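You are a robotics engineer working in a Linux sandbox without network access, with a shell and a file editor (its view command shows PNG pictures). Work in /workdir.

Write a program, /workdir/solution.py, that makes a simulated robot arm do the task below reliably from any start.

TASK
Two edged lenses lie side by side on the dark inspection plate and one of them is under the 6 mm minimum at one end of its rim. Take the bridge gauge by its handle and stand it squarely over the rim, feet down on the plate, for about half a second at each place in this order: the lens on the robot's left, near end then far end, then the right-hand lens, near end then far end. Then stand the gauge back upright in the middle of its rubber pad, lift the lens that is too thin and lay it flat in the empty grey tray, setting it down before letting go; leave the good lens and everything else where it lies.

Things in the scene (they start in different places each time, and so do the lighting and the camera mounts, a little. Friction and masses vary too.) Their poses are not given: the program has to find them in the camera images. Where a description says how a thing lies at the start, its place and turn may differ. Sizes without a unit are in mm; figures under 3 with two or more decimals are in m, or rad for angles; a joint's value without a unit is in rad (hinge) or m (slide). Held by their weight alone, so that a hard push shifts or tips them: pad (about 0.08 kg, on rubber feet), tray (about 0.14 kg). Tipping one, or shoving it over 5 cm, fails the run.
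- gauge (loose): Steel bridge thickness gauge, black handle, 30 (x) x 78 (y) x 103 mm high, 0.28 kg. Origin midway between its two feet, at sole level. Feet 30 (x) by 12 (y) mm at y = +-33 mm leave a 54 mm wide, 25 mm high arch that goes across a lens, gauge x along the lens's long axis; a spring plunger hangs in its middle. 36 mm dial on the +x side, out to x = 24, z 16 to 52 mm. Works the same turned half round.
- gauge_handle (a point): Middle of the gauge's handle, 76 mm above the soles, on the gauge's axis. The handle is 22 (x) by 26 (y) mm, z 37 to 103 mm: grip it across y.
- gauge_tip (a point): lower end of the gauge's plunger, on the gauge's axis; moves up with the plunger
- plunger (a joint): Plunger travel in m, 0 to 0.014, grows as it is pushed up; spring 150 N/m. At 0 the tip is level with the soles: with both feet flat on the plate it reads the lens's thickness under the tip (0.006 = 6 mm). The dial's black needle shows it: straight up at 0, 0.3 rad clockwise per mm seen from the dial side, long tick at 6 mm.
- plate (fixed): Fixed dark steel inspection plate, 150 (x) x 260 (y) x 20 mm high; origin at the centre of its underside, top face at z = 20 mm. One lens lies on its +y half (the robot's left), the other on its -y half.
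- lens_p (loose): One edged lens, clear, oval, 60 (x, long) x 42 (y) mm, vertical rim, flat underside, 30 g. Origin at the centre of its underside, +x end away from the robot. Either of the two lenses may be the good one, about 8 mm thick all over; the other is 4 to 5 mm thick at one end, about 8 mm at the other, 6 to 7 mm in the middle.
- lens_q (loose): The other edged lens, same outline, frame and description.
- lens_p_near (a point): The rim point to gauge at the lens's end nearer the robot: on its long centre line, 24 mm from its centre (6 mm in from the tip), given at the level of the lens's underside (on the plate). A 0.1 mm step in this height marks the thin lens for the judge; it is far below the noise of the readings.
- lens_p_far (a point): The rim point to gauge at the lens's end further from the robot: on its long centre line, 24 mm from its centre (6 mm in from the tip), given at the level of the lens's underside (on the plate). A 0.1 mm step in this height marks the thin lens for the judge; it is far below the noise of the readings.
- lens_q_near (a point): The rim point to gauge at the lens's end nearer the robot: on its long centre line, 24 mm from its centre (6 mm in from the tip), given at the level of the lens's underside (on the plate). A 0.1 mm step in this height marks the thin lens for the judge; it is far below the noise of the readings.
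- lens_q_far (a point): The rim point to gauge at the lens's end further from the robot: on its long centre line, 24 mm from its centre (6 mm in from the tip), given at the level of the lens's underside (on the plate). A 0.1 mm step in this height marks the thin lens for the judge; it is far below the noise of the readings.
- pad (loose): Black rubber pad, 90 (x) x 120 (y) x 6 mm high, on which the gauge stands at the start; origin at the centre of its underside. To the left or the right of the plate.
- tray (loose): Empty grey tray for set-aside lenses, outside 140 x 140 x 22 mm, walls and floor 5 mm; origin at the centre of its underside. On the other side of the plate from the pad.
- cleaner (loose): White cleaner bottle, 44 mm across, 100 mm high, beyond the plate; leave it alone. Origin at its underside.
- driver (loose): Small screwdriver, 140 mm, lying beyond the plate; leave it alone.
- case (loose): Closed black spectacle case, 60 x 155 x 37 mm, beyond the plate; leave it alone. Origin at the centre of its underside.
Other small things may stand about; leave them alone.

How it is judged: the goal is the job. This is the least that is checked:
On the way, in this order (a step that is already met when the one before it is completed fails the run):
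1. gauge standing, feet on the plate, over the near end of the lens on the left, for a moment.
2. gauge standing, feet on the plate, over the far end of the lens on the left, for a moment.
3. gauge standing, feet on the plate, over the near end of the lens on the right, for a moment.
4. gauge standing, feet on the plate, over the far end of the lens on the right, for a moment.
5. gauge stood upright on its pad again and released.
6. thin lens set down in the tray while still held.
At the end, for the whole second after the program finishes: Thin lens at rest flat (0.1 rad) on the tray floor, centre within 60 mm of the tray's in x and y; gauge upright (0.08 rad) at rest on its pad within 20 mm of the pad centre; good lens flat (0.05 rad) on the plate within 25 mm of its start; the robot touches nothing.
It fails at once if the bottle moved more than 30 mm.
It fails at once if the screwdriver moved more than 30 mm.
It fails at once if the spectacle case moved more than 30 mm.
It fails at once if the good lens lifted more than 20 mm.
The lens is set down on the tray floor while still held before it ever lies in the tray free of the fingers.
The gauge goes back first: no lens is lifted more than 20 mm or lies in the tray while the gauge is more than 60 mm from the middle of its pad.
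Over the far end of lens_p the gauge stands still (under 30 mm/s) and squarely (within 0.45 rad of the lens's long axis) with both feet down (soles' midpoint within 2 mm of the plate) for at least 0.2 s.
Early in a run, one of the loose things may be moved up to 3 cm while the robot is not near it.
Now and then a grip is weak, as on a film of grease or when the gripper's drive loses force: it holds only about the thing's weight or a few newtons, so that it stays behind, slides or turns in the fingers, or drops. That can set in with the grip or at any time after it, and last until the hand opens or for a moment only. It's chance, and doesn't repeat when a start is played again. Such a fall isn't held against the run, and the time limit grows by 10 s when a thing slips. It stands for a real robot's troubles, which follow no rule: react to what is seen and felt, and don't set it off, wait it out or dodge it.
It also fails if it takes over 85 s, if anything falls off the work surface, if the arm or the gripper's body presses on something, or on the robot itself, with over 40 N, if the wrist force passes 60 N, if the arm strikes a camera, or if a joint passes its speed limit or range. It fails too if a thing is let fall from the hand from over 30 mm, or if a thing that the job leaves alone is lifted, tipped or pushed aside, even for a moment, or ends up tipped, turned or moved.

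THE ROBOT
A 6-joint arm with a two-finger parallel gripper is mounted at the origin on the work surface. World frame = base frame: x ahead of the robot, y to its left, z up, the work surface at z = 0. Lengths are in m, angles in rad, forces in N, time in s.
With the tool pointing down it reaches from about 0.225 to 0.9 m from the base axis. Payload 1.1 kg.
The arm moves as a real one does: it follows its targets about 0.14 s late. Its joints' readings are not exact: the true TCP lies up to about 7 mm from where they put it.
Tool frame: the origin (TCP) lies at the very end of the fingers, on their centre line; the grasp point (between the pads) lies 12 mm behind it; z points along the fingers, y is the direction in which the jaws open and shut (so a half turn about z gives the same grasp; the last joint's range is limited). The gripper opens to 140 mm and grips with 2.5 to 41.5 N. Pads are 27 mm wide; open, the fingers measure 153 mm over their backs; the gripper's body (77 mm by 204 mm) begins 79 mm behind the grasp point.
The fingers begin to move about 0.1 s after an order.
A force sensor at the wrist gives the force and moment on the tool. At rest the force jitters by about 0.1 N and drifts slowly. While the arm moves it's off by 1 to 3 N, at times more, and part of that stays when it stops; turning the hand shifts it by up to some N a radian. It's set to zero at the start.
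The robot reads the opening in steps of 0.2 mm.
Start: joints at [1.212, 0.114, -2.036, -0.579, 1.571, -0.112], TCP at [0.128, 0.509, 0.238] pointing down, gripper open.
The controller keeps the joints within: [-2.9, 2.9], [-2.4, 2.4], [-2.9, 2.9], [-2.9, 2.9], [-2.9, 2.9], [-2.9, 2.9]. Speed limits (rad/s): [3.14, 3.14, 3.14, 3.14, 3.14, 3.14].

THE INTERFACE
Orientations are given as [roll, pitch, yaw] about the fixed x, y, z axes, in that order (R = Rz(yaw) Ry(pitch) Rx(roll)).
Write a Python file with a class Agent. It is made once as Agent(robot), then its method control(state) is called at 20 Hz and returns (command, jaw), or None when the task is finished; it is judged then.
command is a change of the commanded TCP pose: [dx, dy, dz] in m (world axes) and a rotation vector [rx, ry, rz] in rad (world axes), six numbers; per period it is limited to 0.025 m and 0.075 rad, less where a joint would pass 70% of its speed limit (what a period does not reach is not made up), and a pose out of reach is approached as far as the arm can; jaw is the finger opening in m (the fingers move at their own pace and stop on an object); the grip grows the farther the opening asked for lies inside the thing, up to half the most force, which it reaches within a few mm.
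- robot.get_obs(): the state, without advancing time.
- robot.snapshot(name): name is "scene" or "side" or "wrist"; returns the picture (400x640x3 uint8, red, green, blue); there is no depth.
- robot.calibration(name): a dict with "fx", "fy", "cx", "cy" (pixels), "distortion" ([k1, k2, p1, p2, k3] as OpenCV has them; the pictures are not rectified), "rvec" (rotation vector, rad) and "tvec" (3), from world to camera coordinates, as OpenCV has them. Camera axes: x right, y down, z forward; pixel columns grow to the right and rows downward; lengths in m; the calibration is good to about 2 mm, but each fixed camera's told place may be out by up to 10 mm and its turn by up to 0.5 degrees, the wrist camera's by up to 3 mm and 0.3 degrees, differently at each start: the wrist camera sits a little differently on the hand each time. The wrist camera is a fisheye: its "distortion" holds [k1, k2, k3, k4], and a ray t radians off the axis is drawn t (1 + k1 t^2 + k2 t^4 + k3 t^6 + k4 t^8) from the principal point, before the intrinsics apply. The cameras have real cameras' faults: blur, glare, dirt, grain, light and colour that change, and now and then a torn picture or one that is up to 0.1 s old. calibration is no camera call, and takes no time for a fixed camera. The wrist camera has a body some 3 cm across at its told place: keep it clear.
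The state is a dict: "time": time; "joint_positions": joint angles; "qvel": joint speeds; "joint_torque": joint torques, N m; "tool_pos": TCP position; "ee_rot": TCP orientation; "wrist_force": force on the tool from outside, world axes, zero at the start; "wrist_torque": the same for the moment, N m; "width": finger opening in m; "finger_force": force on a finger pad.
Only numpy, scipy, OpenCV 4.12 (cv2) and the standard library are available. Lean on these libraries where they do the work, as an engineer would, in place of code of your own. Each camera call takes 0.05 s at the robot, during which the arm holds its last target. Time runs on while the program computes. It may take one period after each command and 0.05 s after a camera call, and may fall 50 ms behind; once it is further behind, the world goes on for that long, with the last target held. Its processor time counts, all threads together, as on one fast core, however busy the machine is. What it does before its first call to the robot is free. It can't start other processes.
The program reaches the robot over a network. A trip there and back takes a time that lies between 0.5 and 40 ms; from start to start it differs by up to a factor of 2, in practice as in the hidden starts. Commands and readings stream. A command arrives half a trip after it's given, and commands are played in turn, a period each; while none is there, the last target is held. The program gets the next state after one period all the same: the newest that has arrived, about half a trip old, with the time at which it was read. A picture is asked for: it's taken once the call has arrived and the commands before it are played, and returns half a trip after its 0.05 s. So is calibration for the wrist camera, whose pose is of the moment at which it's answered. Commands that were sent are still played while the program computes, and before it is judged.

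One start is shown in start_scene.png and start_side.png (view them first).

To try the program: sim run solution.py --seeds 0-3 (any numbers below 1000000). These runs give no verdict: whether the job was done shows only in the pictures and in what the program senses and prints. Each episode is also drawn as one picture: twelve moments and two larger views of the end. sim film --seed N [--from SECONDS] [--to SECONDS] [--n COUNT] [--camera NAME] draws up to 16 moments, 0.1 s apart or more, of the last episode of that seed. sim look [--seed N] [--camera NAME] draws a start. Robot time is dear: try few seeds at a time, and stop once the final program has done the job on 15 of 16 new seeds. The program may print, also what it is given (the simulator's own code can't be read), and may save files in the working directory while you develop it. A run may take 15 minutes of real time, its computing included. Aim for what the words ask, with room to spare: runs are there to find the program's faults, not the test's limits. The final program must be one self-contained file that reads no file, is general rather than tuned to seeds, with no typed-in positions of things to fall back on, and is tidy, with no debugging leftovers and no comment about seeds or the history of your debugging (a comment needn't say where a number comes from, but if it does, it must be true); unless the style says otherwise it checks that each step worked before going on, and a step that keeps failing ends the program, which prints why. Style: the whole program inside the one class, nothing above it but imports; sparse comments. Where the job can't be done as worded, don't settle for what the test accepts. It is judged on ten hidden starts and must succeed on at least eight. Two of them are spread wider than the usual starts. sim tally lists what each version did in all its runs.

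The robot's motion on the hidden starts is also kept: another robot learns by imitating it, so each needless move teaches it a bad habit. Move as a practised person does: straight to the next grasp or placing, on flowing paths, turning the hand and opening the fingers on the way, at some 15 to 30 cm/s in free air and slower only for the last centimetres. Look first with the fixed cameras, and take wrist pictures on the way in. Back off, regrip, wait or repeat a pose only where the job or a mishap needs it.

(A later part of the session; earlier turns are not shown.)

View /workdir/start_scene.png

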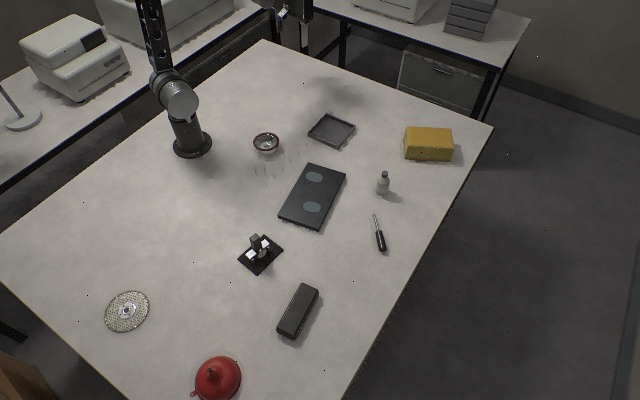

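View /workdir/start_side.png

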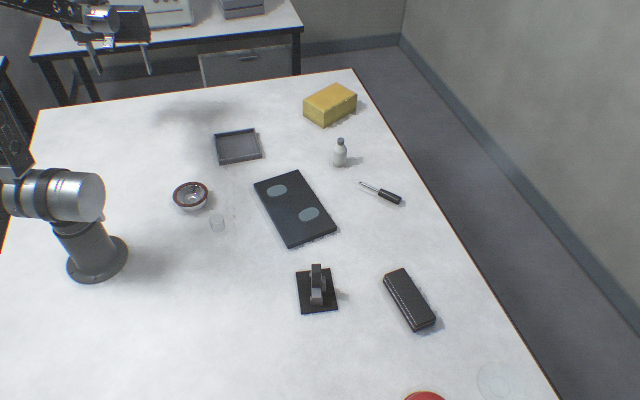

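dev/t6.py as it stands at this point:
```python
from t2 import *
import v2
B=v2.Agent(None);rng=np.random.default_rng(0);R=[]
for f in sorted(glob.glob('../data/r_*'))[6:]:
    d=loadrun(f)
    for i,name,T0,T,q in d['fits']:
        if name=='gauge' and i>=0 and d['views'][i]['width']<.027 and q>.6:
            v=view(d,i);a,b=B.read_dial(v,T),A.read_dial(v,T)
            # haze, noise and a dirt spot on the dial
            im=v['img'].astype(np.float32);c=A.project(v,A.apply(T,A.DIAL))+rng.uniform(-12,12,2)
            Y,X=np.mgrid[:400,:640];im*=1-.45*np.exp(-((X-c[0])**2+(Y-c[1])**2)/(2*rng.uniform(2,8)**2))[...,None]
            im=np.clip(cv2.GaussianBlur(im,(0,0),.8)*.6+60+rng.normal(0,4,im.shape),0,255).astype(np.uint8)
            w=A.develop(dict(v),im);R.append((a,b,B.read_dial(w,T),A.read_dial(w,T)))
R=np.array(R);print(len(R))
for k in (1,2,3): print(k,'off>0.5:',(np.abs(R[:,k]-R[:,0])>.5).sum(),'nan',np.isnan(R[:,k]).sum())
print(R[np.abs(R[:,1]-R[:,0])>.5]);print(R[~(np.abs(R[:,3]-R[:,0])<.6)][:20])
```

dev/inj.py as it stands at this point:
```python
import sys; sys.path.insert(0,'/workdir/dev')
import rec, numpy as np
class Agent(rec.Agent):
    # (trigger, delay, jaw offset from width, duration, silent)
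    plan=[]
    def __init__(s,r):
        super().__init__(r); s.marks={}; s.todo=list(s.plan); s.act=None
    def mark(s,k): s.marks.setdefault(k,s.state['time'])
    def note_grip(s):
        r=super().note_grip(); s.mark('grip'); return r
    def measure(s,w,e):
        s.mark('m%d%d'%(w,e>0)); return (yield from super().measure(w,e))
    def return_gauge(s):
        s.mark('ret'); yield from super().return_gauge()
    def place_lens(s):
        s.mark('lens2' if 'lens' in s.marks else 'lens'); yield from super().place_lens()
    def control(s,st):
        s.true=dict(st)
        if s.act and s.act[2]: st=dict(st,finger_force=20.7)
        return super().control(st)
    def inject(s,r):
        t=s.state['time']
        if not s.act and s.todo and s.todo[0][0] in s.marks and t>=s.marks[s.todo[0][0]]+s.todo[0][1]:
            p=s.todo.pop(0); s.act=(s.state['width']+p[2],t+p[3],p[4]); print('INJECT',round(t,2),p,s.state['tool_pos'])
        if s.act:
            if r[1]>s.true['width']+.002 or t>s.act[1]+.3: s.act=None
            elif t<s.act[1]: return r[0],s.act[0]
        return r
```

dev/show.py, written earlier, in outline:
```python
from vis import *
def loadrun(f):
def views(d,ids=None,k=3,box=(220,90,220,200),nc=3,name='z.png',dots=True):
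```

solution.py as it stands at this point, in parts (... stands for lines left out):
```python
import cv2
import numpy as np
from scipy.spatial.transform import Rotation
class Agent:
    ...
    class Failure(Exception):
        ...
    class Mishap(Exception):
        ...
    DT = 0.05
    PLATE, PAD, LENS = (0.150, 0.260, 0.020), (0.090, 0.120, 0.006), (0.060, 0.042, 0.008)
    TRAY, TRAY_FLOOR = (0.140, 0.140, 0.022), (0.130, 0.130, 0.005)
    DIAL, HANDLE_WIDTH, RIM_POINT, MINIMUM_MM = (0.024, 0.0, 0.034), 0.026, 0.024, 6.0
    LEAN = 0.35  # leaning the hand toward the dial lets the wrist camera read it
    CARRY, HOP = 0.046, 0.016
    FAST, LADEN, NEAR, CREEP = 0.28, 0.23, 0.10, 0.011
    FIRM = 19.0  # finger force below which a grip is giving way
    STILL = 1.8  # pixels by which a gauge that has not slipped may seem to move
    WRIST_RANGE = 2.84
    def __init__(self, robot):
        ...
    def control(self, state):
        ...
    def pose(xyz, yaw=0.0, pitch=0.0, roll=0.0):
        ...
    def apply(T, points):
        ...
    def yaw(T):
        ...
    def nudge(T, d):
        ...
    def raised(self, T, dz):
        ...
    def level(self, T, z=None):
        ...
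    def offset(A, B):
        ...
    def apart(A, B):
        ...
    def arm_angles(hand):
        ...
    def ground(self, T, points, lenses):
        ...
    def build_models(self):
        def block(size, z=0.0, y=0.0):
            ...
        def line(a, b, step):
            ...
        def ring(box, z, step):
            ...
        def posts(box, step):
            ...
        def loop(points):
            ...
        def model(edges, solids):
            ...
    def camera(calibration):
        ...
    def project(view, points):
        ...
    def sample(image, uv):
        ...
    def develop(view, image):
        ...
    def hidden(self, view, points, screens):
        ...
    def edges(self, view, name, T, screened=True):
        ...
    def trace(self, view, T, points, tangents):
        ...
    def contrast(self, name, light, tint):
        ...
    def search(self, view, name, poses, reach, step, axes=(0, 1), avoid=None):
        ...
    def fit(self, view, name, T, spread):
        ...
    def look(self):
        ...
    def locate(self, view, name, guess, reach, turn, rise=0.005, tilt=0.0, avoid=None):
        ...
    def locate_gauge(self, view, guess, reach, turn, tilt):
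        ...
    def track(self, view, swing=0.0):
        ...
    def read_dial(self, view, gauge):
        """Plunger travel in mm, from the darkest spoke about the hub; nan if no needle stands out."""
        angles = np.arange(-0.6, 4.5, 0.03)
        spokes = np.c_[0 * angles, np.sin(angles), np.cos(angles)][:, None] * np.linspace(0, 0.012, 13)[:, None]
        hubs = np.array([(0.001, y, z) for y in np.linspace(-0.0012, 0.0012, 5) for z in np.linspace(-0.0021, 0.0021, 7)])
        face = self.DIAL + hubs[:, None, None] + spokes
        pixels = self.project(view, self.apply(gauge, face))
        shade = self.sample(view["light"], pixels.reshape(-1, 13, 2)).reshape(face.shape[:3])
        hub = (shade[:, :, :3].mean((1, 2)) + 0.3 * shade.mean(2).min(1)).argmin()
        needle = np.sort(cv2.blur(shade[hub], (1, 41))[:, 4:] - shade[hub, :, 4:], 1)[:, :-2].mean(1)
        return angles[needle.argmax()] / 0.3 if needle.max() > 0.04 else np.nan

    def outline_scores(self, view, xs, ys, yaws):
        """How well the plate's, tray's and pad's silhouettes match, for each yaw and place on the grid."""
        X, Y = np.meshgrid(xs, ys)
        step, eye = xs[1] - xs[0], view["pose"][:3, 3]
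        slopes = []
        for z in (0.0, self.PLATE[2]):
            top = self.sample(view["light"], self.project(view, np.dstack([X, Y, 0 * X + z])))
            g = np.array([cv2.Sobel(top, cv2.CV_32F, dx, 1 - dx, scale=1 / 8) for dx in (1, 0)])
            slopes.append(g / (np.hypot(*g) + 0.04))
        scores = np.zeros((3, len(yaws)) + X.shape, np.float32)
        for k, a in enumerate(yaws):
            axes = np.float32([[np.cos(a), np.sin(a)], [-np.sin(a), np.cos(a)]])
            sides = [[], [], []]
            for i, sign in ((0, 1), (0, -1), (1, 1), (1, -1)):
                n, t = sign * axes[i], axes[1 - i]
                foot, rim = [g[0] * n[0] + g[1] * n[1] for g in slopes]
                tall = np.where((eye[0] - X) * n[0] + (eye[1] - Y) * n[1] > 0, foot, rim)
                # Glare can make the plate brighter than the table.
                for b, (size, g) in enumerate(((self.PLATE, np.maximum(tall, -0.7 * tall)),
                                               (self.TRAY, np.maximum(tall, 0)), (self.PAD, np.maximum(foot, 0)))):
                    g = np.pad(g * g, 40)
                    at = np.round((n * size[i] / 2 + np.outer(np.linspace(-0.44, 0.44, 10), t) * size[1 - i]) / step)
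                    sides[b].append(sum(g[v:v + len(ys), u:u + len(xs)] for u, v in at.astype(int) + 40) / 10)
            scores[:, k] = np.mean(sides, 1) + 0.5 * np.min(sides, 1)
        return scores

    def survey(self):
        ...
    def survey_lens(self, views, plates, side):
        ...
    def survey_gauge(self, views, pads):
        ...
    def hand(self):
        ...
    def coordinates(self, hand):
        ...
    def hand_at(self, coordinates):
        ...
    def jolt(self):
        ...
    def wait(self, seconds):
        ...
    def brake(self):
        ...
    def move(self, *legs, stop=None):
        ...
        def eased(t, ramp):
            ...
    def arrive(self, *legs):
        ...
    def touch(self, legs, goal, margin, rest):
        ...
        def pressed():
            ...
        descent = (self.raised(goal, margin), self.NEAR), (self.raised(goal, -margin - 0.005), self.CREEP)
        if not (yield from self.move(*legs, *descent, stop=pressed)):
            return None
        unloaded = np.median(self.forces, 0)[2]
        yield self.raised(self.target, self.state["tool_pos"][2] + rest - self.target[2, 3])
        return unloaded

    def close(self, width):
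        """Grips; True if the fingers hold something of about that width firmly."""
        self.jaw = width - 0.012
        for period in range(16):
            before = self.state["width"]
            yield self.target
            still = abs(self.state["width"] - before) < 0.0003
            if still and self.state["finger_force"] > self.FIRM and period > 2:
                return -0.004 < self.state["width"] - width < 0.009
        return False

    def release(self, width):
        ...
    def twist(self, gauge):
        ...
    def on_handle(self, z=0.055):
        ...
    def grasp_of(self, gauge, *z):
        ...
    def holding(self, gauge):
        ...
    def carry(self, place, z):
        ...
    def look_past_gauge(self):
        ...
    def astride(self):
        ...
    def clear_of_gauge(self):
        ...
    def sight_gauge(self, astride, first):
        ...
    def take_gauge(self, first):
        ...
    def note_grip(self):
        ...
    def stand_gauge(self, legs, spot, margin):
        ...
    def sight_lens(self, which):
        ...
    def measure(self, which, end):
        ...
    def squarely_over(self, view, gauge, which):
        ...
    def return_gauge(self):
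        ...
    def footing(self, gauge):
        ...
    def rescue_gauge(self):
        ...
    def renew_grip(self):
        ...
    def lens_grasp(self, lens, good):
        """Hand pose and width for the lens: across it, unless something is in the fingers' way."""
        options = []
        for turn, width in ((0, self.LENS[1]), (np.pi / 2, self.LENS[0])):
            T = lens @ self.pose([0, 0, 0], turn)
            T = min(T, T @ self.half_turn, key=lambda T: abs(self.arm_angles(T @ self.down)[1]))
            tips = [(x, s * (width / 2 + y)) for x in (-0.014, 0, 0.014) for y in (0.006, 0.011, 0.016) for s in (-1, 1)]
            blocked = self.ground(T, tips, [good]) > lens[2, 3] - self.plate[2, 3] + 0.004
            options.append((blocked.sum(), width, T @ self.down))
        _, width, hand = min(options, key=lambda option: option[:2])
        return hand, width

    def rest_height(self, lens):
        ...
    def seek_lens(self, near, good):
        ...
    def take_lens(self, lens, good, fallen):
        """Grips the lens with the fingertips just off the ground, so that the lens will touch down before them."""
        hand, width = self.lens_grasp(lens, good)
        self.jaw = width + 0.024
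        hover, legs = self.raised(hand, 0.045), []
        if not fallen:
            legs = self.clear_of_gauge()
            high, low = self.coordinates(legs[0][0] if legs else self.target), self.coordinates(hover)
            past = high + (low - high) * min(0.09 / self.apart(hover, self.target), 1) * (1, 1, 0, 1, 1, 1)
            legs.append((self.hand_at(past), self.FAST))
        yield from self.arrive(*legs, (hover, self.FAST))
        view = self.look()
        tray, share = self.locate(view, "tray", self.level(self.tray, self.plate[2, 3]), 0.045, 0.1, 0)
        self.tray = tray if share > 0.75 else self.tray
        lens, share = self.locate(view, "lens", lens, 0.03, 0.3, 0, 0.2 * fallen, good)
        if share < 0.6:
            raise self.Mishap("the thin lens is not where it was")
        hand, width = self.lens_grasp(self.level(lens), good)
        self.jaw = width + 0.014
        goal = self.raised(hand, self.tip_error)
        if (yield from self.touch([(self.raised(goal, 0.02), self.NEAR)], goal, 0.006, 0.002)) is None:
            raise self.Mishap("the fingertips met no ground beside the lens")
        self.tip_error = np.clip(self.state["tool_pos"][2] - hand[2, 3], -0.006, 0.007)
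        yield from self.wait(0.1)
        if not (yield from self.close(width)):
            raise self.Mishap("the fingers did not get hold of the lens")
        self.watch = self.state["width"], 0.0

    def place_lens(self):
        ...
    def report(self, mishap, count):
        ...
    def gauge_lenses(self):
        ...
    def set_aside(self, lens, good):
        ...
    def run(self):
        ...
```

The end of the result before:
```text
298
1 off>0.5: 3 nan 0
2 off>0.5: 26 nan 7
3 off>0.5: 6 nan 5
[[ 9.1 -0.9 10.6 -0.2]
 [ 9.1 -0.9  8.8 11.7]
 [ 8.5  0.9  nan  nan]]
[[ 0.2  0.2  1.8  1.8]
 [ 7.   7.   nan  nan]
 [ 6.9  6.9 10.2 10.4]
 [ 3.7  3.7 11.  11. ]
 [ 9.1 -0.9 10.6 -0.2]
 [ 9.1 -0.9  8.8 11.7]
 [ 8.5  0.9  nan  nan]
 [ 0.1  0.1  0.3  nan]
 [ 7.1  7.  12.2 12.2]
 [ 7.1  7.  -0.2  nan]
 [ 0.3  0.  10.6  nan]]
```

```bash
cd /workdir; python3 - <<'E'
s=open('solution.py').read()
a=s.index('        shade = self.sample(view["light"], pixels');b=s.index('    def outline_scores')
s=s[:a]+'''        ink = cv2.GaussianBlur(view["light"], (0, 0), 2) - view["light"]
        ink = self.sample(ink, pixels.reshape(-1, 13, 2)).reshape(face.shape[:3])
        needles = np.sort(ink[:, :, 3:], 2)[:, :, :-2].mean(2)
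        needle = needles[(ink[:, :, :2].mean((1, 2)) + needles.max(1)).argmax()]
        return angles[needle.argmax()] / 0.3 if needle.max() - np.median(needle) > 0.03 else np.nan

'''+s[b:]
open('solution.py','w').write(s)
E
cd dev; python3 t6.py
```

```text
298
1 off>0.5: 3 nan 0
2 off>0.5: 26 nan 7
3 off>0.5: 5 nan 4
[[ 9.1 -1.  10.6 -1.2]
 [ 9.1 -1.7  8.8 -1.3]
 [ 8.5  0.8  nan  0.9]]
[[ 0.2  0.2  1.8  1.8]
 [ 7.   7.   nan  nan]
 [ 6.9  6.9 10.2  nan]
 [ 9.1 -1.  10.6 -1.2]
 [ 9.1 -1.7  8.8 -1.3]
 [ 8.5  0.8  nan  0.9]
 [ 7.1  7.2 12.2 12.5]
 [ 7.1  7.  -0.2  nan]
 [ 0.3  0.  10.6  nan]]
```

```bash
cd /workdir; cat > dev/fd.py <<'E'
import sys; sys.path.insert(0,'/workdir/dev')
import inj, numpy as np
class Agent(inj.Agent):
    plan=[('grip',0.0,0.00035,99,True),('edge',0,0.004,0.2,False),('rim',0,0.004,0.2,False)]
    def control(s,st):
        if 'lens' in s.marks and s.watch:
            y=abs((np.linalg.inv(s.plate)@np.r_[st['tool_pos'],1])[1]);toward=(s.tray[1,3]-s.plate[1,3])*(st['tool_pos'][1]-s.plate[1,3])>0
            if toward and y>0.078: s.mark('edge')
            if 'lens2' in s.marks and np.linalg.norm(st['tool_pos'][:2]-s.tray[:2,3])<0.125: s.mark('rim')
        return super().control(st)
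E
cat > dev/fe.py <<'E'
import sys; sys.path.insert(0,'/workdir/dev')
import inj, numpy as np
class Agent(inj.Agent):
    plan=[('good',0,0.004,0.2,False)]
    def set_aside(s,l,g):
        s.good=g; yield from super().set_aside(l,g)
    def control(s,st):
        if 'lens' in s.marks and s.watch and abs(st['tool_pos'][1]-s.good[1,3])<0.066: s.mark('good')
        return super().control(st)
E
sim run dev/fd.py --seeds 23,27; sim run dev/fe.py --seeds 24,27
```

```text
seed 23: ran (54.91 s, 2.38 s of it while the program computed)
  peaks (forces smoothed over 0.04 s; joint_speed as a share of its limit): {'wrist_N': 19.09, 'joint_speed': 0.41}
  printed:
    INJECT 3.61 ('grip', 0.0, 0.00035, 99, True) [0.3931 0.3956 0.0648]
    4.2 s: the gauge is sliding in the fingers.
      9.8 gauge[6.2 -8.4 1.9 y46 q0.91] pad[8.1 -6.1 2.6 y12 q1.00] gauge[0.3 -0.5 0.3 y14 q0.82] plate[9.8 -1.6 0.7 y31 q1.00] lens[0.3 3.0 0.0 y92 q0.84]  TOUCH dz=1.6 
      11.7 dial 7.1(F5.9) dial 7.0(F5.3) lens[-5.6 -2.9 0.0 y-32 q0.97] lens[-0.1 -0.0 0.0 y-15 q0.87]  TOUCH dz=0.2 
      14.9 dial 3.8(F6.0) dial 3.7(F5.6) plate[3.4 -0.1 -0.0 y3 q0.82] lens[-2.3 1.3 0.0 y-13 q0.89]  TOUCH dz=-0.1 
      16.8 dial 7.6(F5.7) dial 7.7(F5.9) lens[-0.2 0.1 0.0 y-13 q0.96]  TOUCH dz=0.3 
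      21.6 dial 7.7(F5.6) dial 7.7(F5.7) pad[0.5 -0.0 0.8 y-2 q1.00]  TOUCH dz=1.6 
    Near and far end in mm: left 7.1, 3.8; right 7.7, 7.7.
      25.7 tray[19.7 -16.1 -0.0 y-8 q0.94] lens[-5.8 -0.6 0.0 y-1 q0.92]  TOUCH dz=-1.8 
    INJECT 27.18 ('edge', 0, 0.004, 0.2, False) [ 0.5844 -0.0221  0.0549]
    27.4 s: the grip gave way.
      31.6 lens[-0.8 -27.5 0.8 y-242 q1.00] lens[6.2 -24.1 -0.1 y-57 q0.69] tray[-33.1 39.2 0.0 y-50 q0.00] lens[2.0 -0.3 0.1 y37 q0.95]  TOUCH dz=1.4 
    32.5 s: the fingers did not get hold of the lens.
      37.5 lens[0.4 -20.5 0.2 y1571 q0.97] lens[4.5 -21.2 0.1 y1441 q0.66] tray[1.0 -1.9 -0.0 y1 q1.00] lens[2.3 -1.6 0.0 y-43 q1.00]  TOUCH dz=0.2 
    38.2 s: the grip gave way.
      41.9 lens[1.9 -2.2 0.1 y-84 q1.00] lens[8.5 -2.4 -0.5 y-80 q0.58] tray[-0.1 0.3 -0.0 y-1 q1.00] lens[0.3 0.2 -0.0 y-14 q1.00]  TOUCH dz=0.1 
    INJECT 43.67 ('rim', 0, 0.004, 0.2, False) [ 0.5268 -0.2895  0.058 ]
    43.9 s: the grip gave way.
      48.4 lens[1.4 -34.4 0.1 y34 q1.00] lens[7.7 -30.2 0.3 y180 q0.76] tray[0.2 -2.1 0.0 y1 q0.72] lens[2.1 3.8 0.2 y4 q1.00]  TOUCH dz=0.0 
      52.4 tray[3.4 -0.9 0.9 y1 q1.00]  TOUCH dz=-0.3 
    The left lens lies in the tray.
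    lens[-0.9 -0.2 0.0 y-24 q0.87]  /workdir/data/r_1799222132_21092.pkl
seed 27: ran (57.54 s, 3.42 s of it while the program computed)
  peaks (forces smoothed over 0.04 s; joint_speed as a share of its limit): {'wrist_N': 19.61, 'joint_speed': 0.56}
  printed:
    INJECT 4.06 ('grip', 0.0, 0.00035, 99, True) [0.5269 0.3307 0.061 ]
    4.7 s: the gauge is sliding in the fingers.
      11.4 gauge[-4.4 2.7 -2.4 y-44 q0.88] pad[2.2 -1.2 -1.1 y-59 q0.97] gauge[1.2 -0.4 2.1 y11 q0.88] plate[3.6 -3.5 0.4 y16 q0.76] lens[-5.7 -1.1 0.0 y122 q0.90]  TOUCH dz=1.8 
      13.3 dial 6.9(F6.2) dial 6.9(F5.5) lens[-5.5 -4.3 0.0 y-13 q0.94] lens[0.9 0.0 0.0 y-9 q0.84]  TOUCH dz=0.3 
      16.4 dial 3.6(F5.9) dial 3.6(F5.3) plate[-1.3 0.2 -1.1 y3 q0.96] lens[1.7 1.0 0.0 y-0 q0.88]  TOUCH dz=0.9 
      18.4 dial 7.5(F7.0) dial 7.4(F6.8) lens[-0.2 0.0 0.0 y-2 q0.88]  TOUCH dz=0.3 
      22.3 dial 7.6(F6.3) dial 7.6(F5.6) pad[-3.1 0.1 1.2 y4 q0.98]  TOUCH dz=1.8 
    Near and far end in mm: left 6.9, 3.6; right 7.5, 7.6.
      25.8 tray[9.6 -30.8 -0.0 y-49 q0.90] lens[0.3 -0.4 0.0 y-1 q0.87]  TOUCH dz=2.9 
    INJECT 27.2 ('edge', 0, 0.004, 0.2, False) [ 0.576  -0.0447  0.0541]
    27.4 s: the grip gave way.
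      31.7 lens[-0.3 -8.4 0.2 y152 q1.00] lens[3.7 -9.8 0.0 y297 q0.60] tray[-7.1 2.3 0.0 y1 q0.54] lens[-0.9 3.7 0.3 y-4 q1.00]  TOUCH dz=1.8 
    32.6 s: the fingers did not get hold of the lens.
      36.5 lens[1.1 17.5 0.3 y1552 q0.98] lens[5.5 19.7 0.2 y-1470 q0.69] tray[-5.8 2.4 0.0 y3 q0.57] lens[0.0 -0.1 -0.0 y-4 q1.00]  TOUCH dz=0.5 
    37.4 s: the fingers did not get hold of the lens.
      41.2 lens[1.0 17.3 0.2 y-1557 q1.00] lens[7.5 19.0 0.0 y-1411 q0.65] tray[-8.4 2.3 0.0 y-2 q0.74] lens[0.1 0.2 -0.0 y-11 q1.00]  TOUCH dz=0.1 
    42.1 s: the fingers did not get hold of the lens.
      45.9 lens[0.8 17.5 0.3 y-1546 q1.00] lens[7.3 19.0 0.1 y-1369 q0.68] tray[-11.0 2.4 0.0 y-4 q0.65] lens[0.0 0.3 -0.1 y-11 q1.00]  TOUCH dz=0.2 
    46.8 s: the fingers did not get hold of the lens.
      50.6 lens[1.6 16.9 0.3 y1598 q1.00] lens[6.5 19.2 0.1 y-1414 q0.71] tray[-2.3 2.4 0.0 y-1 q0.68] lens[0.0 -0.2 -0.1 y-7 q1.00]  TOUCH dz=0.1 
    51.5 s: the fingers did not get hold of the lens.
      55.3 lens[1.6 17.5 0.2 y1576 q1.00] lens[7.0 19.1 0.0 y-1385 q0.62] tray[-2.8 2.6 0.0 y-3 q0.81] lens[0.1 -0.1 -0.0 y-10 q1.00]  TOUCH dz=0.1 
    56.2 s: the fingers did not get hold of the lens.
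    Stopped at 56.2 s: too many mishaps, the last being that the fingers did not get hold of the lens.
     /workdir/data/r_1799222130_21094.pkl
seed 23 drawn, picture: /workdir/pics/film_48_23.png
seed 27 drawn, picture: /workdir/pics/film_48_27.png
2 run
seed 24: ran (34.18 s, 0.82 s of it while the program computed)
  peaks (forces smoothed over 0.04 s; joint_speed as a share of its limit): {'wrist_N': 22.27, 'joint_speed': 0.6}
  printed:
      8.0 gauge[-5.6 -8.5 -3.0 y-134 q0.90] pad[-0.2 7.3 -2.4 y13 q0.99] plate[2.1 8.5 -0.9 y-11 q1.00] lens[-2.2 -0.1 0.0 y63 q0.86]  TOUCH dz=2.4 
      9.8 dial 6.9(F8.1) dial 6.8(F7.9) lens[-0.6 -4.8 0.0 y54 q0.96] lens[0.7 -0.0 0.0 y-9 q0.80]  TOUCH dz=0.3 
      12.9 dial 3.6(F8.4) dial 3.6(F8.4) plate[4.1 0.3 1.3 y2 q0.77] lens[-2.9 1.6 0.0 y-1 q0.90]  TOUCH dz=-1.1 
      14.8 dial 7.4(F10.1) dial 7.4(F10.3) lens[-0.8 -0.1 0.0 y7 q0.94]  TOUCH dz=0.3 
      19.0 dial 7.7(F8.6) dial 7.7(F8.1) pad[0.2 4.1 1.2 y5 q0.97]  TOUCH dz=1.6 
    Near and far end in mm: left 6.9, 3.6; right 7.4, 7.7.
      22.7 tray[-10.9 -20.4 -0.0 y-50 q0.91] lens[-3.8 1.2 0.0 y1 q0.87]  TOUCH dz=1.4 
    INJECT 23.58 ('good', 0, 0.004, 0.2, False) [0.4352 0.0963 0.049 ]
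    23.8 s: the grip gave way.
      28.1 lens[-1.0 14.4 -0.0 y303 q0.43] lens[4.1 13.3 0.2 y70 q1.00] tray[2.0 -4.0 -0.0 y-1 q0.95] lens[0.9 -3.3 -0.0 y-34 q0.82]  TOUCH dz=2.7 
      31.7 tray[0.6 -0.4 0.6 y-0 q0.85]  TOUCH dz=-0.8 
    The left lens lies in the tray.
    lens[2.6 -0.1 0.0 y-27 q1.00]  /workdir/data/r_1799222173_26147.pkl
seed 27: ran (30.86 s, 1.82 s of it while the program computed)
  peaks (forces smoothed over 0.04 s; joint_speed as a share of its limit): {'wrist_N': 14.41, 'joint_speed': 0.56}
  printed:
      8.9 gauge[-4.4 2.7 -2.4 y-44 q0.88] pad[2.2 -1.2 -1.1 y-59 q0.97] plate[3.6 -3.5 0.5 y17 q0.76] lens[-5.7 -1.2 0.0 y125 q0.89]  TOUCH dz=1.8 
      10.8 dial 6.9(F5.9) dial 7.1(F6.1) lens[-5.4 -4.3 0.0 y-11 q0.97] lens[0.9 0.0 0.0 y-14 q0.88]  TOUCH dz=0.3 
      14.0 dial 3.6(F5.8) dial 3.5(F5.8) plate[-1.2 0.2 -0.1 y2 q0.98] lens[1.9 0.9 0.0 y1 q0.88]  TOUCH dz=-0.1 
      15.9 dial 7.6(F6.7) dial 7.6(F6.4) lens[-0.4 0.1 0.0 y-9 q0.88]  TOUCH dz=0.3 
      19.9 dial 7.3(F5.8) dial 7.4(F5.0) pad[-3.2 -2.6 1.0 y-0 q0.98]  TOUCH dz=2.0 
    Near and far end in mm: left 7.0, 3.6; right 7.6, 7.4.
      23.4 tray[17.2 -32.5 -0.0 y-70 q0.90] lens[-0.4 -0.4 0.0 y-5 q0.87]  TOUCH dz=1.7 
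    INJECT 24.47 ('good', 0, 0.004, 0.2, False) [0.5959 0.0613 0.0549]
    24.7 s: the grip gave way.
    Stopped at 29.5 s: the thin lens is not to be seen.
    lens[49.8 84.5 0.2 y1421 q0.55] lens[-87.0 107.3 0.3 y1336 q0.66] lens[4.2 0.6 0.3 y1756 q0.42] lens[6.6 -15.1 0.3 y-1761 q0.42] lens[4.4 0.6 0.3 y-1296 q0.38] lens[6.3 -15.0 0.3 y-1853 q0.51]  /workdir/data/r_1799222170_26145.pkl
seed 24 drawn, picture: /workdir/pics/film_50_24.png
seed 27 drawn, picture: /workdir/pics/film_50_27.png
2 run
```

```bash
cd /workdir/dev; python3 -c "
from show import *
ims=[]
for n,t0,k in (('21094',27.4,4),('21092',27.4,4),('26145',24.7,3),('26147',23.8,1)):
  d=loadrun(n)
  for i in [i for i,v in enumerate(d['views']) if v['t']>t0][:k]:
    v=dict(d['views'][i]);ims.append(draw(v,[(f[1],f[3]) for f in d['fits'] if f[0]==i and f[1]=='lens' and f[4]>.8],(250,120,160,160),3))
save('z.png',grid(ims,4))
d=loadrun('21094')
for l in d['log']:
  s=l[0]
  if 25.6<s['time']<26.5 or 31.5<s['time']<32.7 or 36.4<s['time']<37.4: print('%.2f'%s['time'],(s['tool_pos']*1000).round(1),s['wrist_force'].round(1),'%.1f %.1f'%(s['width']*1000,s['finger_force']))
"
```

View /workdir/pics/z.png

```text
25.65 [599.3  85.1  24.8] [-0.6 -0.2  0.4] 56.0 0.0
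25.70 [599.3  85.1  24.3] [-3.4 -1.1  5.8] 56.0 3.3
25.75 [599.4  85.1  24.3] [-9.7 -2.5 14.1] 56.0 7.1
25.80 [599.4  85.1  24.3] [-8.3 -1.6 12.5] 56.0 6.3
25.85 [599.4  85.1  24.4] [ 0.  -0.2  0. ] 56.0 0.0
25.90 [599.1  85.1  24.7] [-0.5 -0.3 -0.4] 56.0 0.0
25.95 [598.9  85.1  25. ] [-0.5 -0.3 -0.3] 56.0 0.0
26.00 [598.8  85.1  25.2] [-0.7 -0.3 -0.1] 54.4 0.0
26.05 [598.8  85.   25.4] [-0.4 -0.4 -0. ] 47.1 0.0
26.10 [598.7  85.   25.4] [-0.3 -0.9 -0.3] 40.8 20.8
26.15 [598.7  85.   25.5] [-0.6 -0.6 -0.5] 40.8 20.8
26.20 [598.7  85.1  25.6] [-0.4 -0.3 -0.5] 40.8 20.7
26.25 [598.7  85.1  25.6] [-0.6 -0.4 -0.4] 40.8 20.8
26.30 [598.6  85.1  25.8] [-0.5 -0.1 -0.7] 40.8 20.8
26.35 [598.5  85.   26.3] [-0.5 -0.3 -0.9] 40.8 20.8
26.40 [598.2  85.   27.7] [ 0.1 -0.3 -1.2] 40.8 20.7
26.45 [597.9  85.   30.6] [-0.4  0.1 -1.7] 40.8 20.7
31.52 [ 561.  -118.5    5.5] [-1.   0.2  0.2] 74.1 0.0
31.57 [ 561.  -118.5    4.9] [-1.1  0.5  0.3] 74.1 0.0
31.62 [ 561.  -118.5    4.3] [-1.6  0.   1.1] 74.1 0.8
31.67 [ 561.1 -118.5    4.2] [-11.3   2.   14. ] 73.9 6.9
31.72 [ 561.1 -118.5    4.2] [-12.4   2.8  15.2] 73.9 7.6
31.77 [ 561.1 -118.5    4.2] [-12.3   2.7  16.3] 73.9 8.2
31.82 [ 561.  -118.5    4.3] [-0.7  0.2 -0.2] 73.9 0.1
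31.87 [ 560.7 -118.4    4.5] [-1.1  0.2 -0.2] 74.1 0.0
31.92 [ 560.6 -118.3    4.8] [-1.3  0.4  0. ] 74.1 0.0
31.97 [ 560.5 -118.3    5. ] [-1.1  0.4 -0.1] 72.5 0.0
32.02 [ 560.4 -118.3    5.1] [-0.8  0.7 -0.1] 65.1 0.0
32.07 [ 560.5 -118.3    5.3] [-1.  -0.4 -0.3] 58.4 20.6
32.12 [ 561.8 -118.8    6.6] [-3.8  0.3 15.5] 55.8 21.9
32.17 [ 563.3 -119.3    8.1] [-1.3 -0.5  7.6] 51.1 6.8
32.22 [ 563.5 -119.3    8.4] [-2.6 -0.1  8.2] 49.3 11.7
32.27 [ 563.5 -119.4    8.4] [-3.1 -0.3  9.3] 48.7 12.5
32.32 [ 563.5 -119.4    8.5] [-3.1 -0.4  9.1] 48.5 12.8
32.37 [ 563.5 -119.4    8.5] [-3.  -0.2  8.9] 48.3 13.2
32.42 [ 563.5 -119.4    8.5] [-2.7 -0.2  8.6] 48.3 13.4
32.47 [ 563.5 -119.4    8.5] [-2.6 -0.3  8.7] 48.3 13.5
32.52 [ 563.5 -119.4    8.5] [-2.7 -0.2  9. ] 48.3 13.5
32.57 [ 563.6 -119.4    8.5] [-2.8 -0.   8.8] 48.3 13.5
32.62 [ 563.6 -119.4    8.5] [-2.6 -0.1  8.8] 48.3 13.5
32.67 [ 563.5 -119.4    8.5] [-2.7 -0.5  8.9] 48.3 13.5
36.42 [ 580.9 -115.9    4.4] [-9.7  2.2 11.9] 73.9 6.0
36.48 [ 580.9 -115.9    4.3] [-9.8  2.  13. ] 73.9 6.5
36.52 [ 580.9 -115.9    4.3] [-10.4   2.2  14.2] 73.9 7.2
36.58 [ 580.9 -115.9    4.4] [-0.8  0.1 -0. ] 73.9 0.2
36.62 [ 580.5 -115.8    4.6] [-0.9  0.5 -0.6] 74.1 0.0
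36.67 [ 580.3 -115.7    4.8] [-1.1  0.5  0. ] 74.1 0.0
36.73 [ 580.3 -115.7    5.1] [-0.6  0.4 -0. ] 72.5 0.0
36.77 [ 580.3 -115.7    5.3] [-0.4  0.  -0.1] 65.1 0.3
36.83 [ 580.2 -115.7    5.4] [-0.9 -0.3 -0.3] 58.4 20.6
36.88 [ 580.6 -115.8    5.9] [-4.4 -0.4 12.1] 57.2 20.9
36.92 [ 582.2 -116.4    7.6] [-1.9  0.1 11.1] 53.3 6.3
36.98 [ 582.8 -116.6    8.4] [-2.4 -0.2  7.4] 49.9 10.3
37.02 [ 582.9 -116.6    8.5] [-2.5 -0.5  9.3] 48.9 13.2
37.08 [ 583.  -116.6    8.6] [-2.9 -0.4  9.4] 48.5 12.6
37.12 [ 583.  -116.6    8.6] [-2.9 -0.   9.3] 48.3 13.2
37.17 [ 583.  -116.6    8.6] [-2.7 -0.3  9.2] 48.3 13.2
37.23 [ 583.  -116.6    8.6] [-2.6 -0.1  9. ] 48.3 13.4
37.27 [ 583.  -116.6    8.6] [-2.6 -0.3  9. ] 48.3 13.4
37.33 [ 583.  -116.6    8.6] [-2.8 -0.3  9.2] 48.3 13.4
37.38 [ 583.  -116.6    8.6] [-2.6 -0.2  9.2] 48.3 13.4
```

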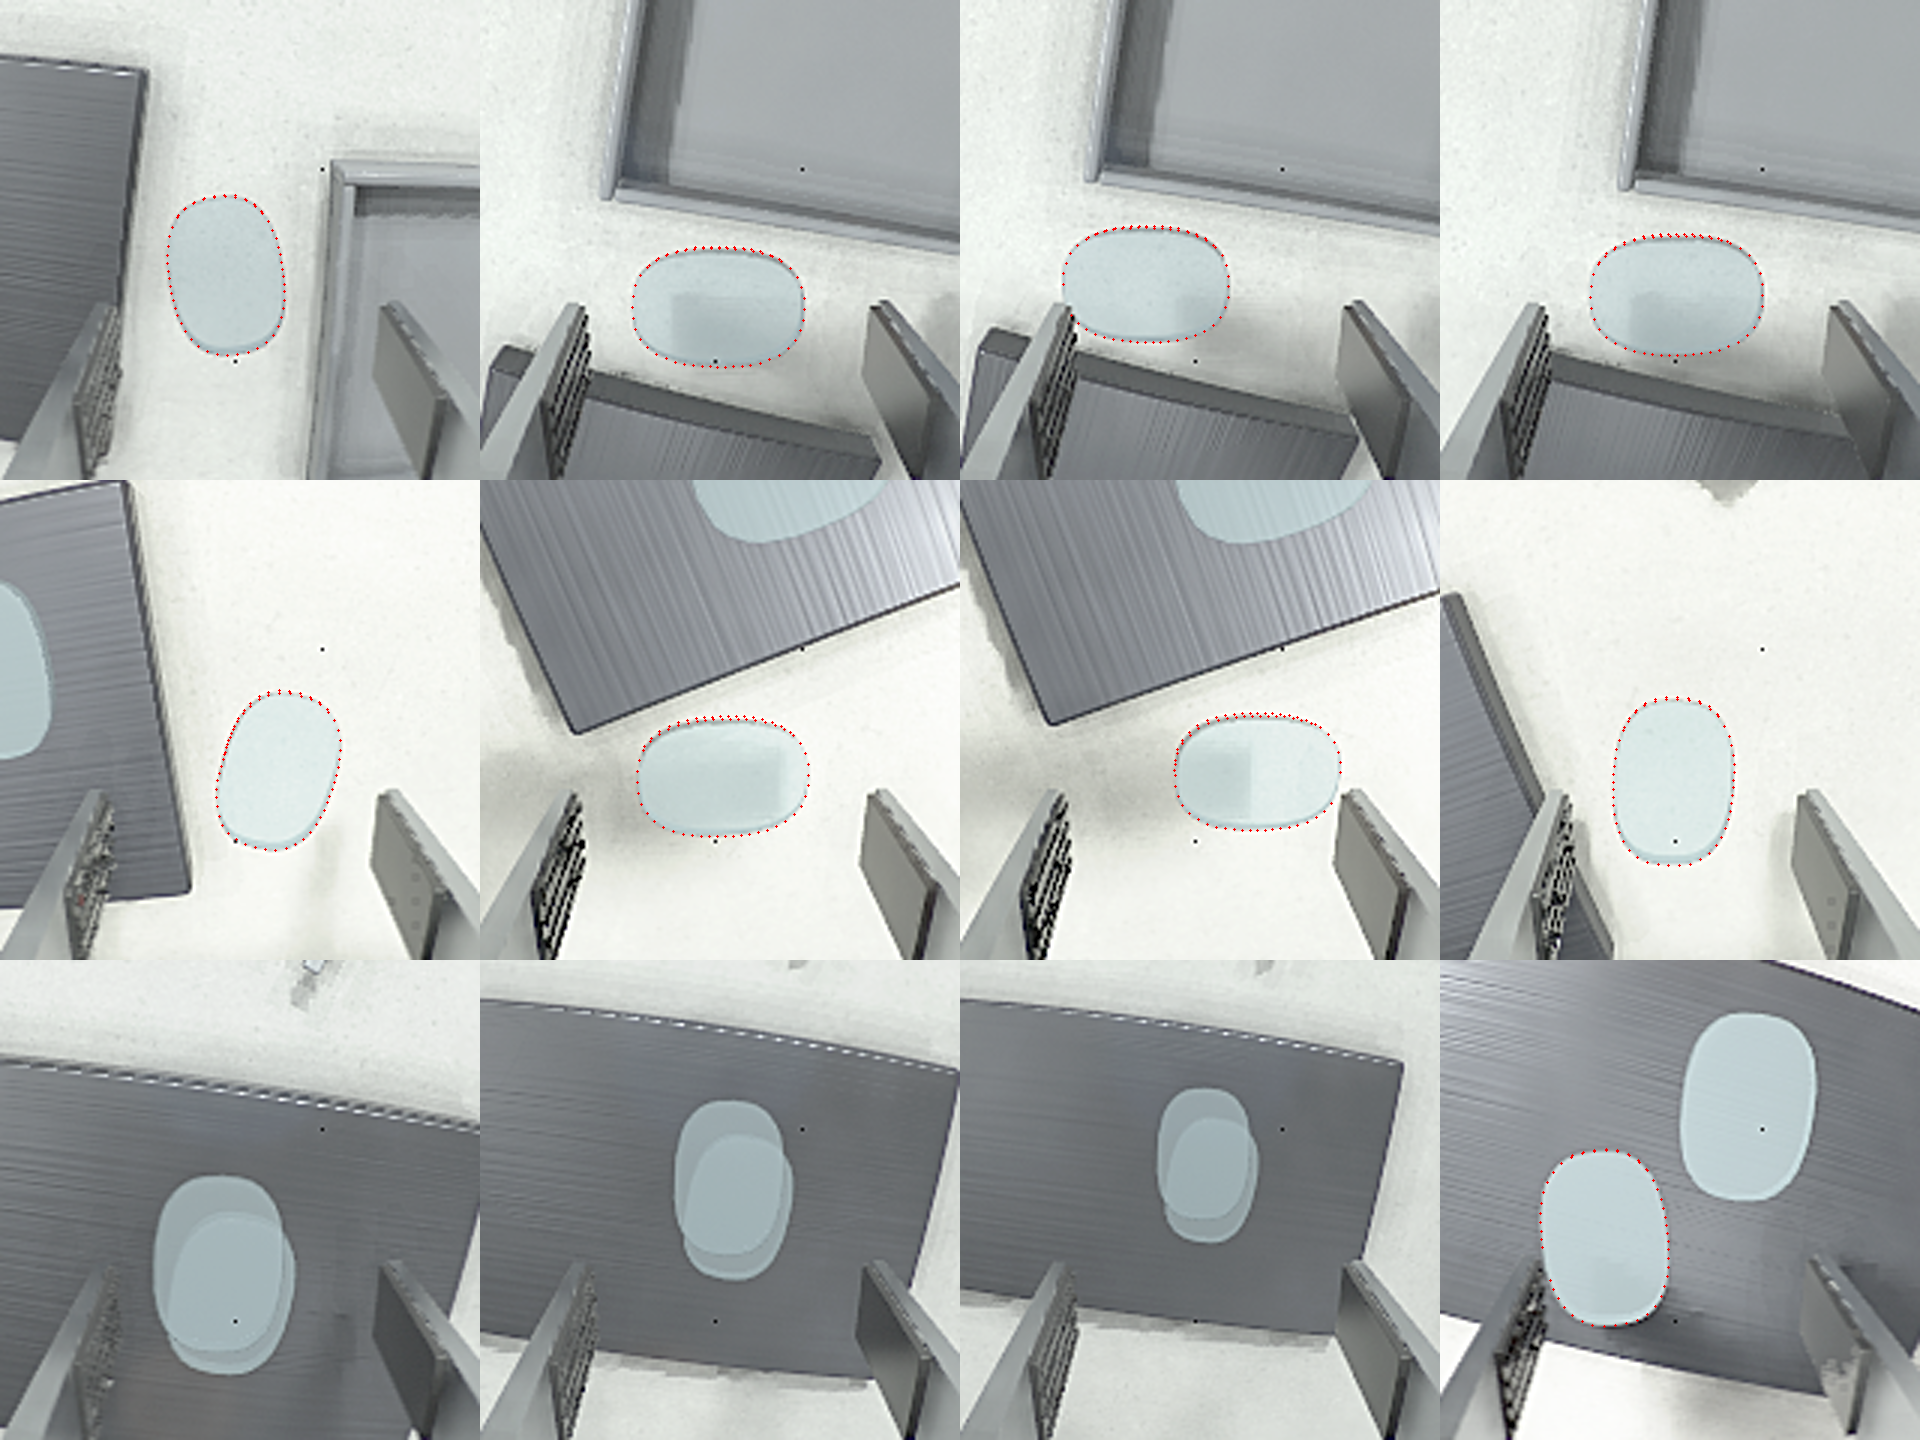

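```bash
cd /workdir; python3 - <<'E'
s=open('solution.py').read()
def rep(a,b):
    global s
    assert s.count(a)==1,(s.count(a),a)
    s=s.replace(a,b)
rep('''    def close(self, width):
        """Grips; True if the fingers hold something of about that width firmly."""
        self.jaw = width - 0.012
''','''    def close(self, width, lightly=False):
        """Grips; True if the fingers hold something of about that width with the force asked for."""
        self.jaw = width - (0.0025 if lightly else 0.012)
''')
rep('self.state["finger_force"] > self.FIRM and period > 2','self.state["finger_force"] > (2 if lightly else self.FIRM) and period > 2')
rep('''        if (yield from self.touch([(self.raised(goal, 0.02), self.NEAR)], goal, 0.006, 0.002)) is None:''','''        endways = width > self.LENS[1]  # a hard or high grip on the thin end would squeeze it out under the fingertip
        if (yield from self.touch([(self.raised(goal, 0.02), self.NEAR)], goal, 0.006, 0.0007 if endways else 0.0017)) is None:''')
rep("if not (yield from self.close(width)):","if not (yield from self.close(width, endways)):")
rep("for y in (0.006, 0.011, 0.016) for s","for y in (0.005, 0.010, 0.015) for s")
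rep("self.jaw = width + 0.014","self.jaw = width + (0.009 if fallen else 0.014)")
open('solution.py','w').write(s)
E
sed -i "s/plan=\[('grip',0.0,0.00035,99,True),('edge',0,0.004,0.2,False),('rim',0,0.004,0.2,False)\]/plan=[('edge',0,0.004,0.2,False)]/" dev/fd.py; sim run dev/fd.py --seeds 23,27 | grep -v dial | tee /tmp/o.txt; cd dev; cat > t7.py <<'E'
from show import *
import sys
for f in sys.argv[1:]:
  d=loadrun(f);L=d['log'];T=L[-1][0]['time']
  print(f,' '.join('%.1f/%.1f/%.1f/%.0f'%(l[0]['tool_pos'][2]*1000,l[0]['wrist_force'][2],l[0]['finger_force'],l[0]['width']*1000) for l in L if T-1.5<l[0]['time']<T-.75))
E
python3 t7.py $(grep -o '/workdir/data/.*pkl' /tmp/o.txt) 26147
```

```text
seed 23: ran (35.23 s, 0.79 s of it while the program computed)
  peaks (forces smoothed over 0.04 s; joint_speed as a share of its limit): {'wrist_N': 21.36, 'joint_speed': 0.41}
  printed:
      7.3 gauge[6.1 -8.4 1.8 y46 q0.91] pad[8.1 -6.1 2.6 y12 q1.00] plate[9.9 -1.6 0.7 y31 q1.00] lens[0.3 3.0 0.0 y80 q0.83]  TOUCH dz=1.3 
    Near and far end in mm: left 7.1, 3.9; right 7.6, 7.8.
      23.1 tray[19.5 -16.0 -0.0 y2 q0.96] lens[-6.1 -0.6 0.0 y8 q0.86]  TOUCH dz=-1.6 
    INJECT 24.59 ('edge', 0, 0.004, 0.2, False) [ 0.5837 -0.0212  0.055 ]
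    24.8 s: the grip gave way.
      28.8 lens[-0.2 -26.9 0.8 y-392 q1.00] lens[6.8 -24.0 -1.0 y-192 q0.70] tray[-13.1 -11.9 0.0 y-50 q0.00] lens[1.8 -0.3 0.1 y39 q0.97]  TOUCH dz=1.1 
      32.8 tray[-2.0 -2.4 1.5 y-9 q0.85]  TOUCH dz=-1.4 
    The left lens lies in the tray.
    lens[6.4 1.0 0.0 y1 q0.99]  /workdir/data/r_1799222253_29807.pkl
seed 27: ran (39.75 s, 0.78 s of it while the program computed)
  peaks (forces smoothed over 0.04 s; joint_speed as a share of its limit): {'wrist_N': 15.67, 'joint_speed': 0.56}
  printed:
    5.4 s: the gauge is sliding in the fingers.
      7.2 gauge[-4.4 2.7 -2.4 y-44 q0.88] pad[2.3 -1.2 -1.1 y-60 q0.97]  TOUCH dz=1.8 
      12.7 gauge[-0.9 -0.4 2.3 y4 q0.89] plate[3.6 -3.5 0.3 y16 q0.78] lens[-5.7 -1.2 0.0 y128 q0.87]  TOUCH dz=2.4 
    Near and far end in mm: left 6.8, 3.5; right 7.3, 7.4.
      27.4 tray[17.2 -32.5 -0.0 y-73 q0.97] lens[0.4 -0.4 0.0 y-9 q0.87]  TOUCH dz=1.3 
    INJECT 28.82 ('edge', 0, 0.004, 0.2, False) [ 0.5796 -0.0452  0.0537]
    29.0 s: the grip gave way.
      33.2 lens[-2.6 -22.7 0.1 y150 q1.00] lens[1.7 -24.5 0.2 y426 q0.59] tray[-14.5 6.7 -0.0 y19 q0.65] lens[-1.0 3.2 0.2 y-9 q1.00]  TOUCH dz=2.5 
      37.3 tray[-13.8 0.2 1.0 y21 q0.80]  TOUCH dz=-1.6 
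    The left lens lies in the tray.
    lens[2.3 0.3 0.0 y-16 q0.93]  /workdir/data/r_1799222259_29808.pkl
seed 23 drawn, picture: /workdir/pics/film_52_23.png
seed 27 drawn, picture: /workdir/pics/film_52_27.png
2 run
/workdir/data/r_1799222253_29807.pkl 12.8/-0.6/20.8/59 12.2/0.1/20.8/59 11.5/-0.0/20.8/59 10.9/-0.7/20.8/59 10.3/-0.2/20.7/59 9.7/0.1/20.8/59 9.6/5.6/20.8/59 9.6/7.7/20.9/59 9.6/7.0/20.9/59 9.6/6.4/20.9/59 9.6/4.2/20.8/59 9.6/3.8/20.8/59 9.6/4.0/20.8/59 9.4/4.3/2.8/61
/workdir/data/r_1799222259_29808.pkl 12.3/-0.1/20.7/59 11.7/-0.2/20.7/59 11.1/-0.3/20.7/59 10.5/0.2/20.7/59 9.9/-0.2/20.7/59 9.5/3.3/20.8/59 9.5/5.9/20.9/59 9.4/8.5/20.9/59 9.4/8.3/20.9/59 9.4/4.8/20.8/59 9.5/3.0/20.8/59 9.5/2.8/20.8/59 9.5/3.0/20.8/59 9.3/1.0/0.0/60
26147 12.7/-0.2/20.5/58 12.3/-0.5/20.5/58 11.7/-0.7/20.5/58 11.1/-0.2/20.5/58 10.5/-0.5/20.5/58 9.9/-0.6/20.5/58 9.5/4.2/20.6/58 9.4/7.8/20.7/58 9.3/9.7/20.7/58 9.4/8.5/20.7/58 9.4/5.4/20.6/58 9.4/4.2/20.6/58 9.4/4.8/20.6/58 9.1/-0.1/0.0/60
```

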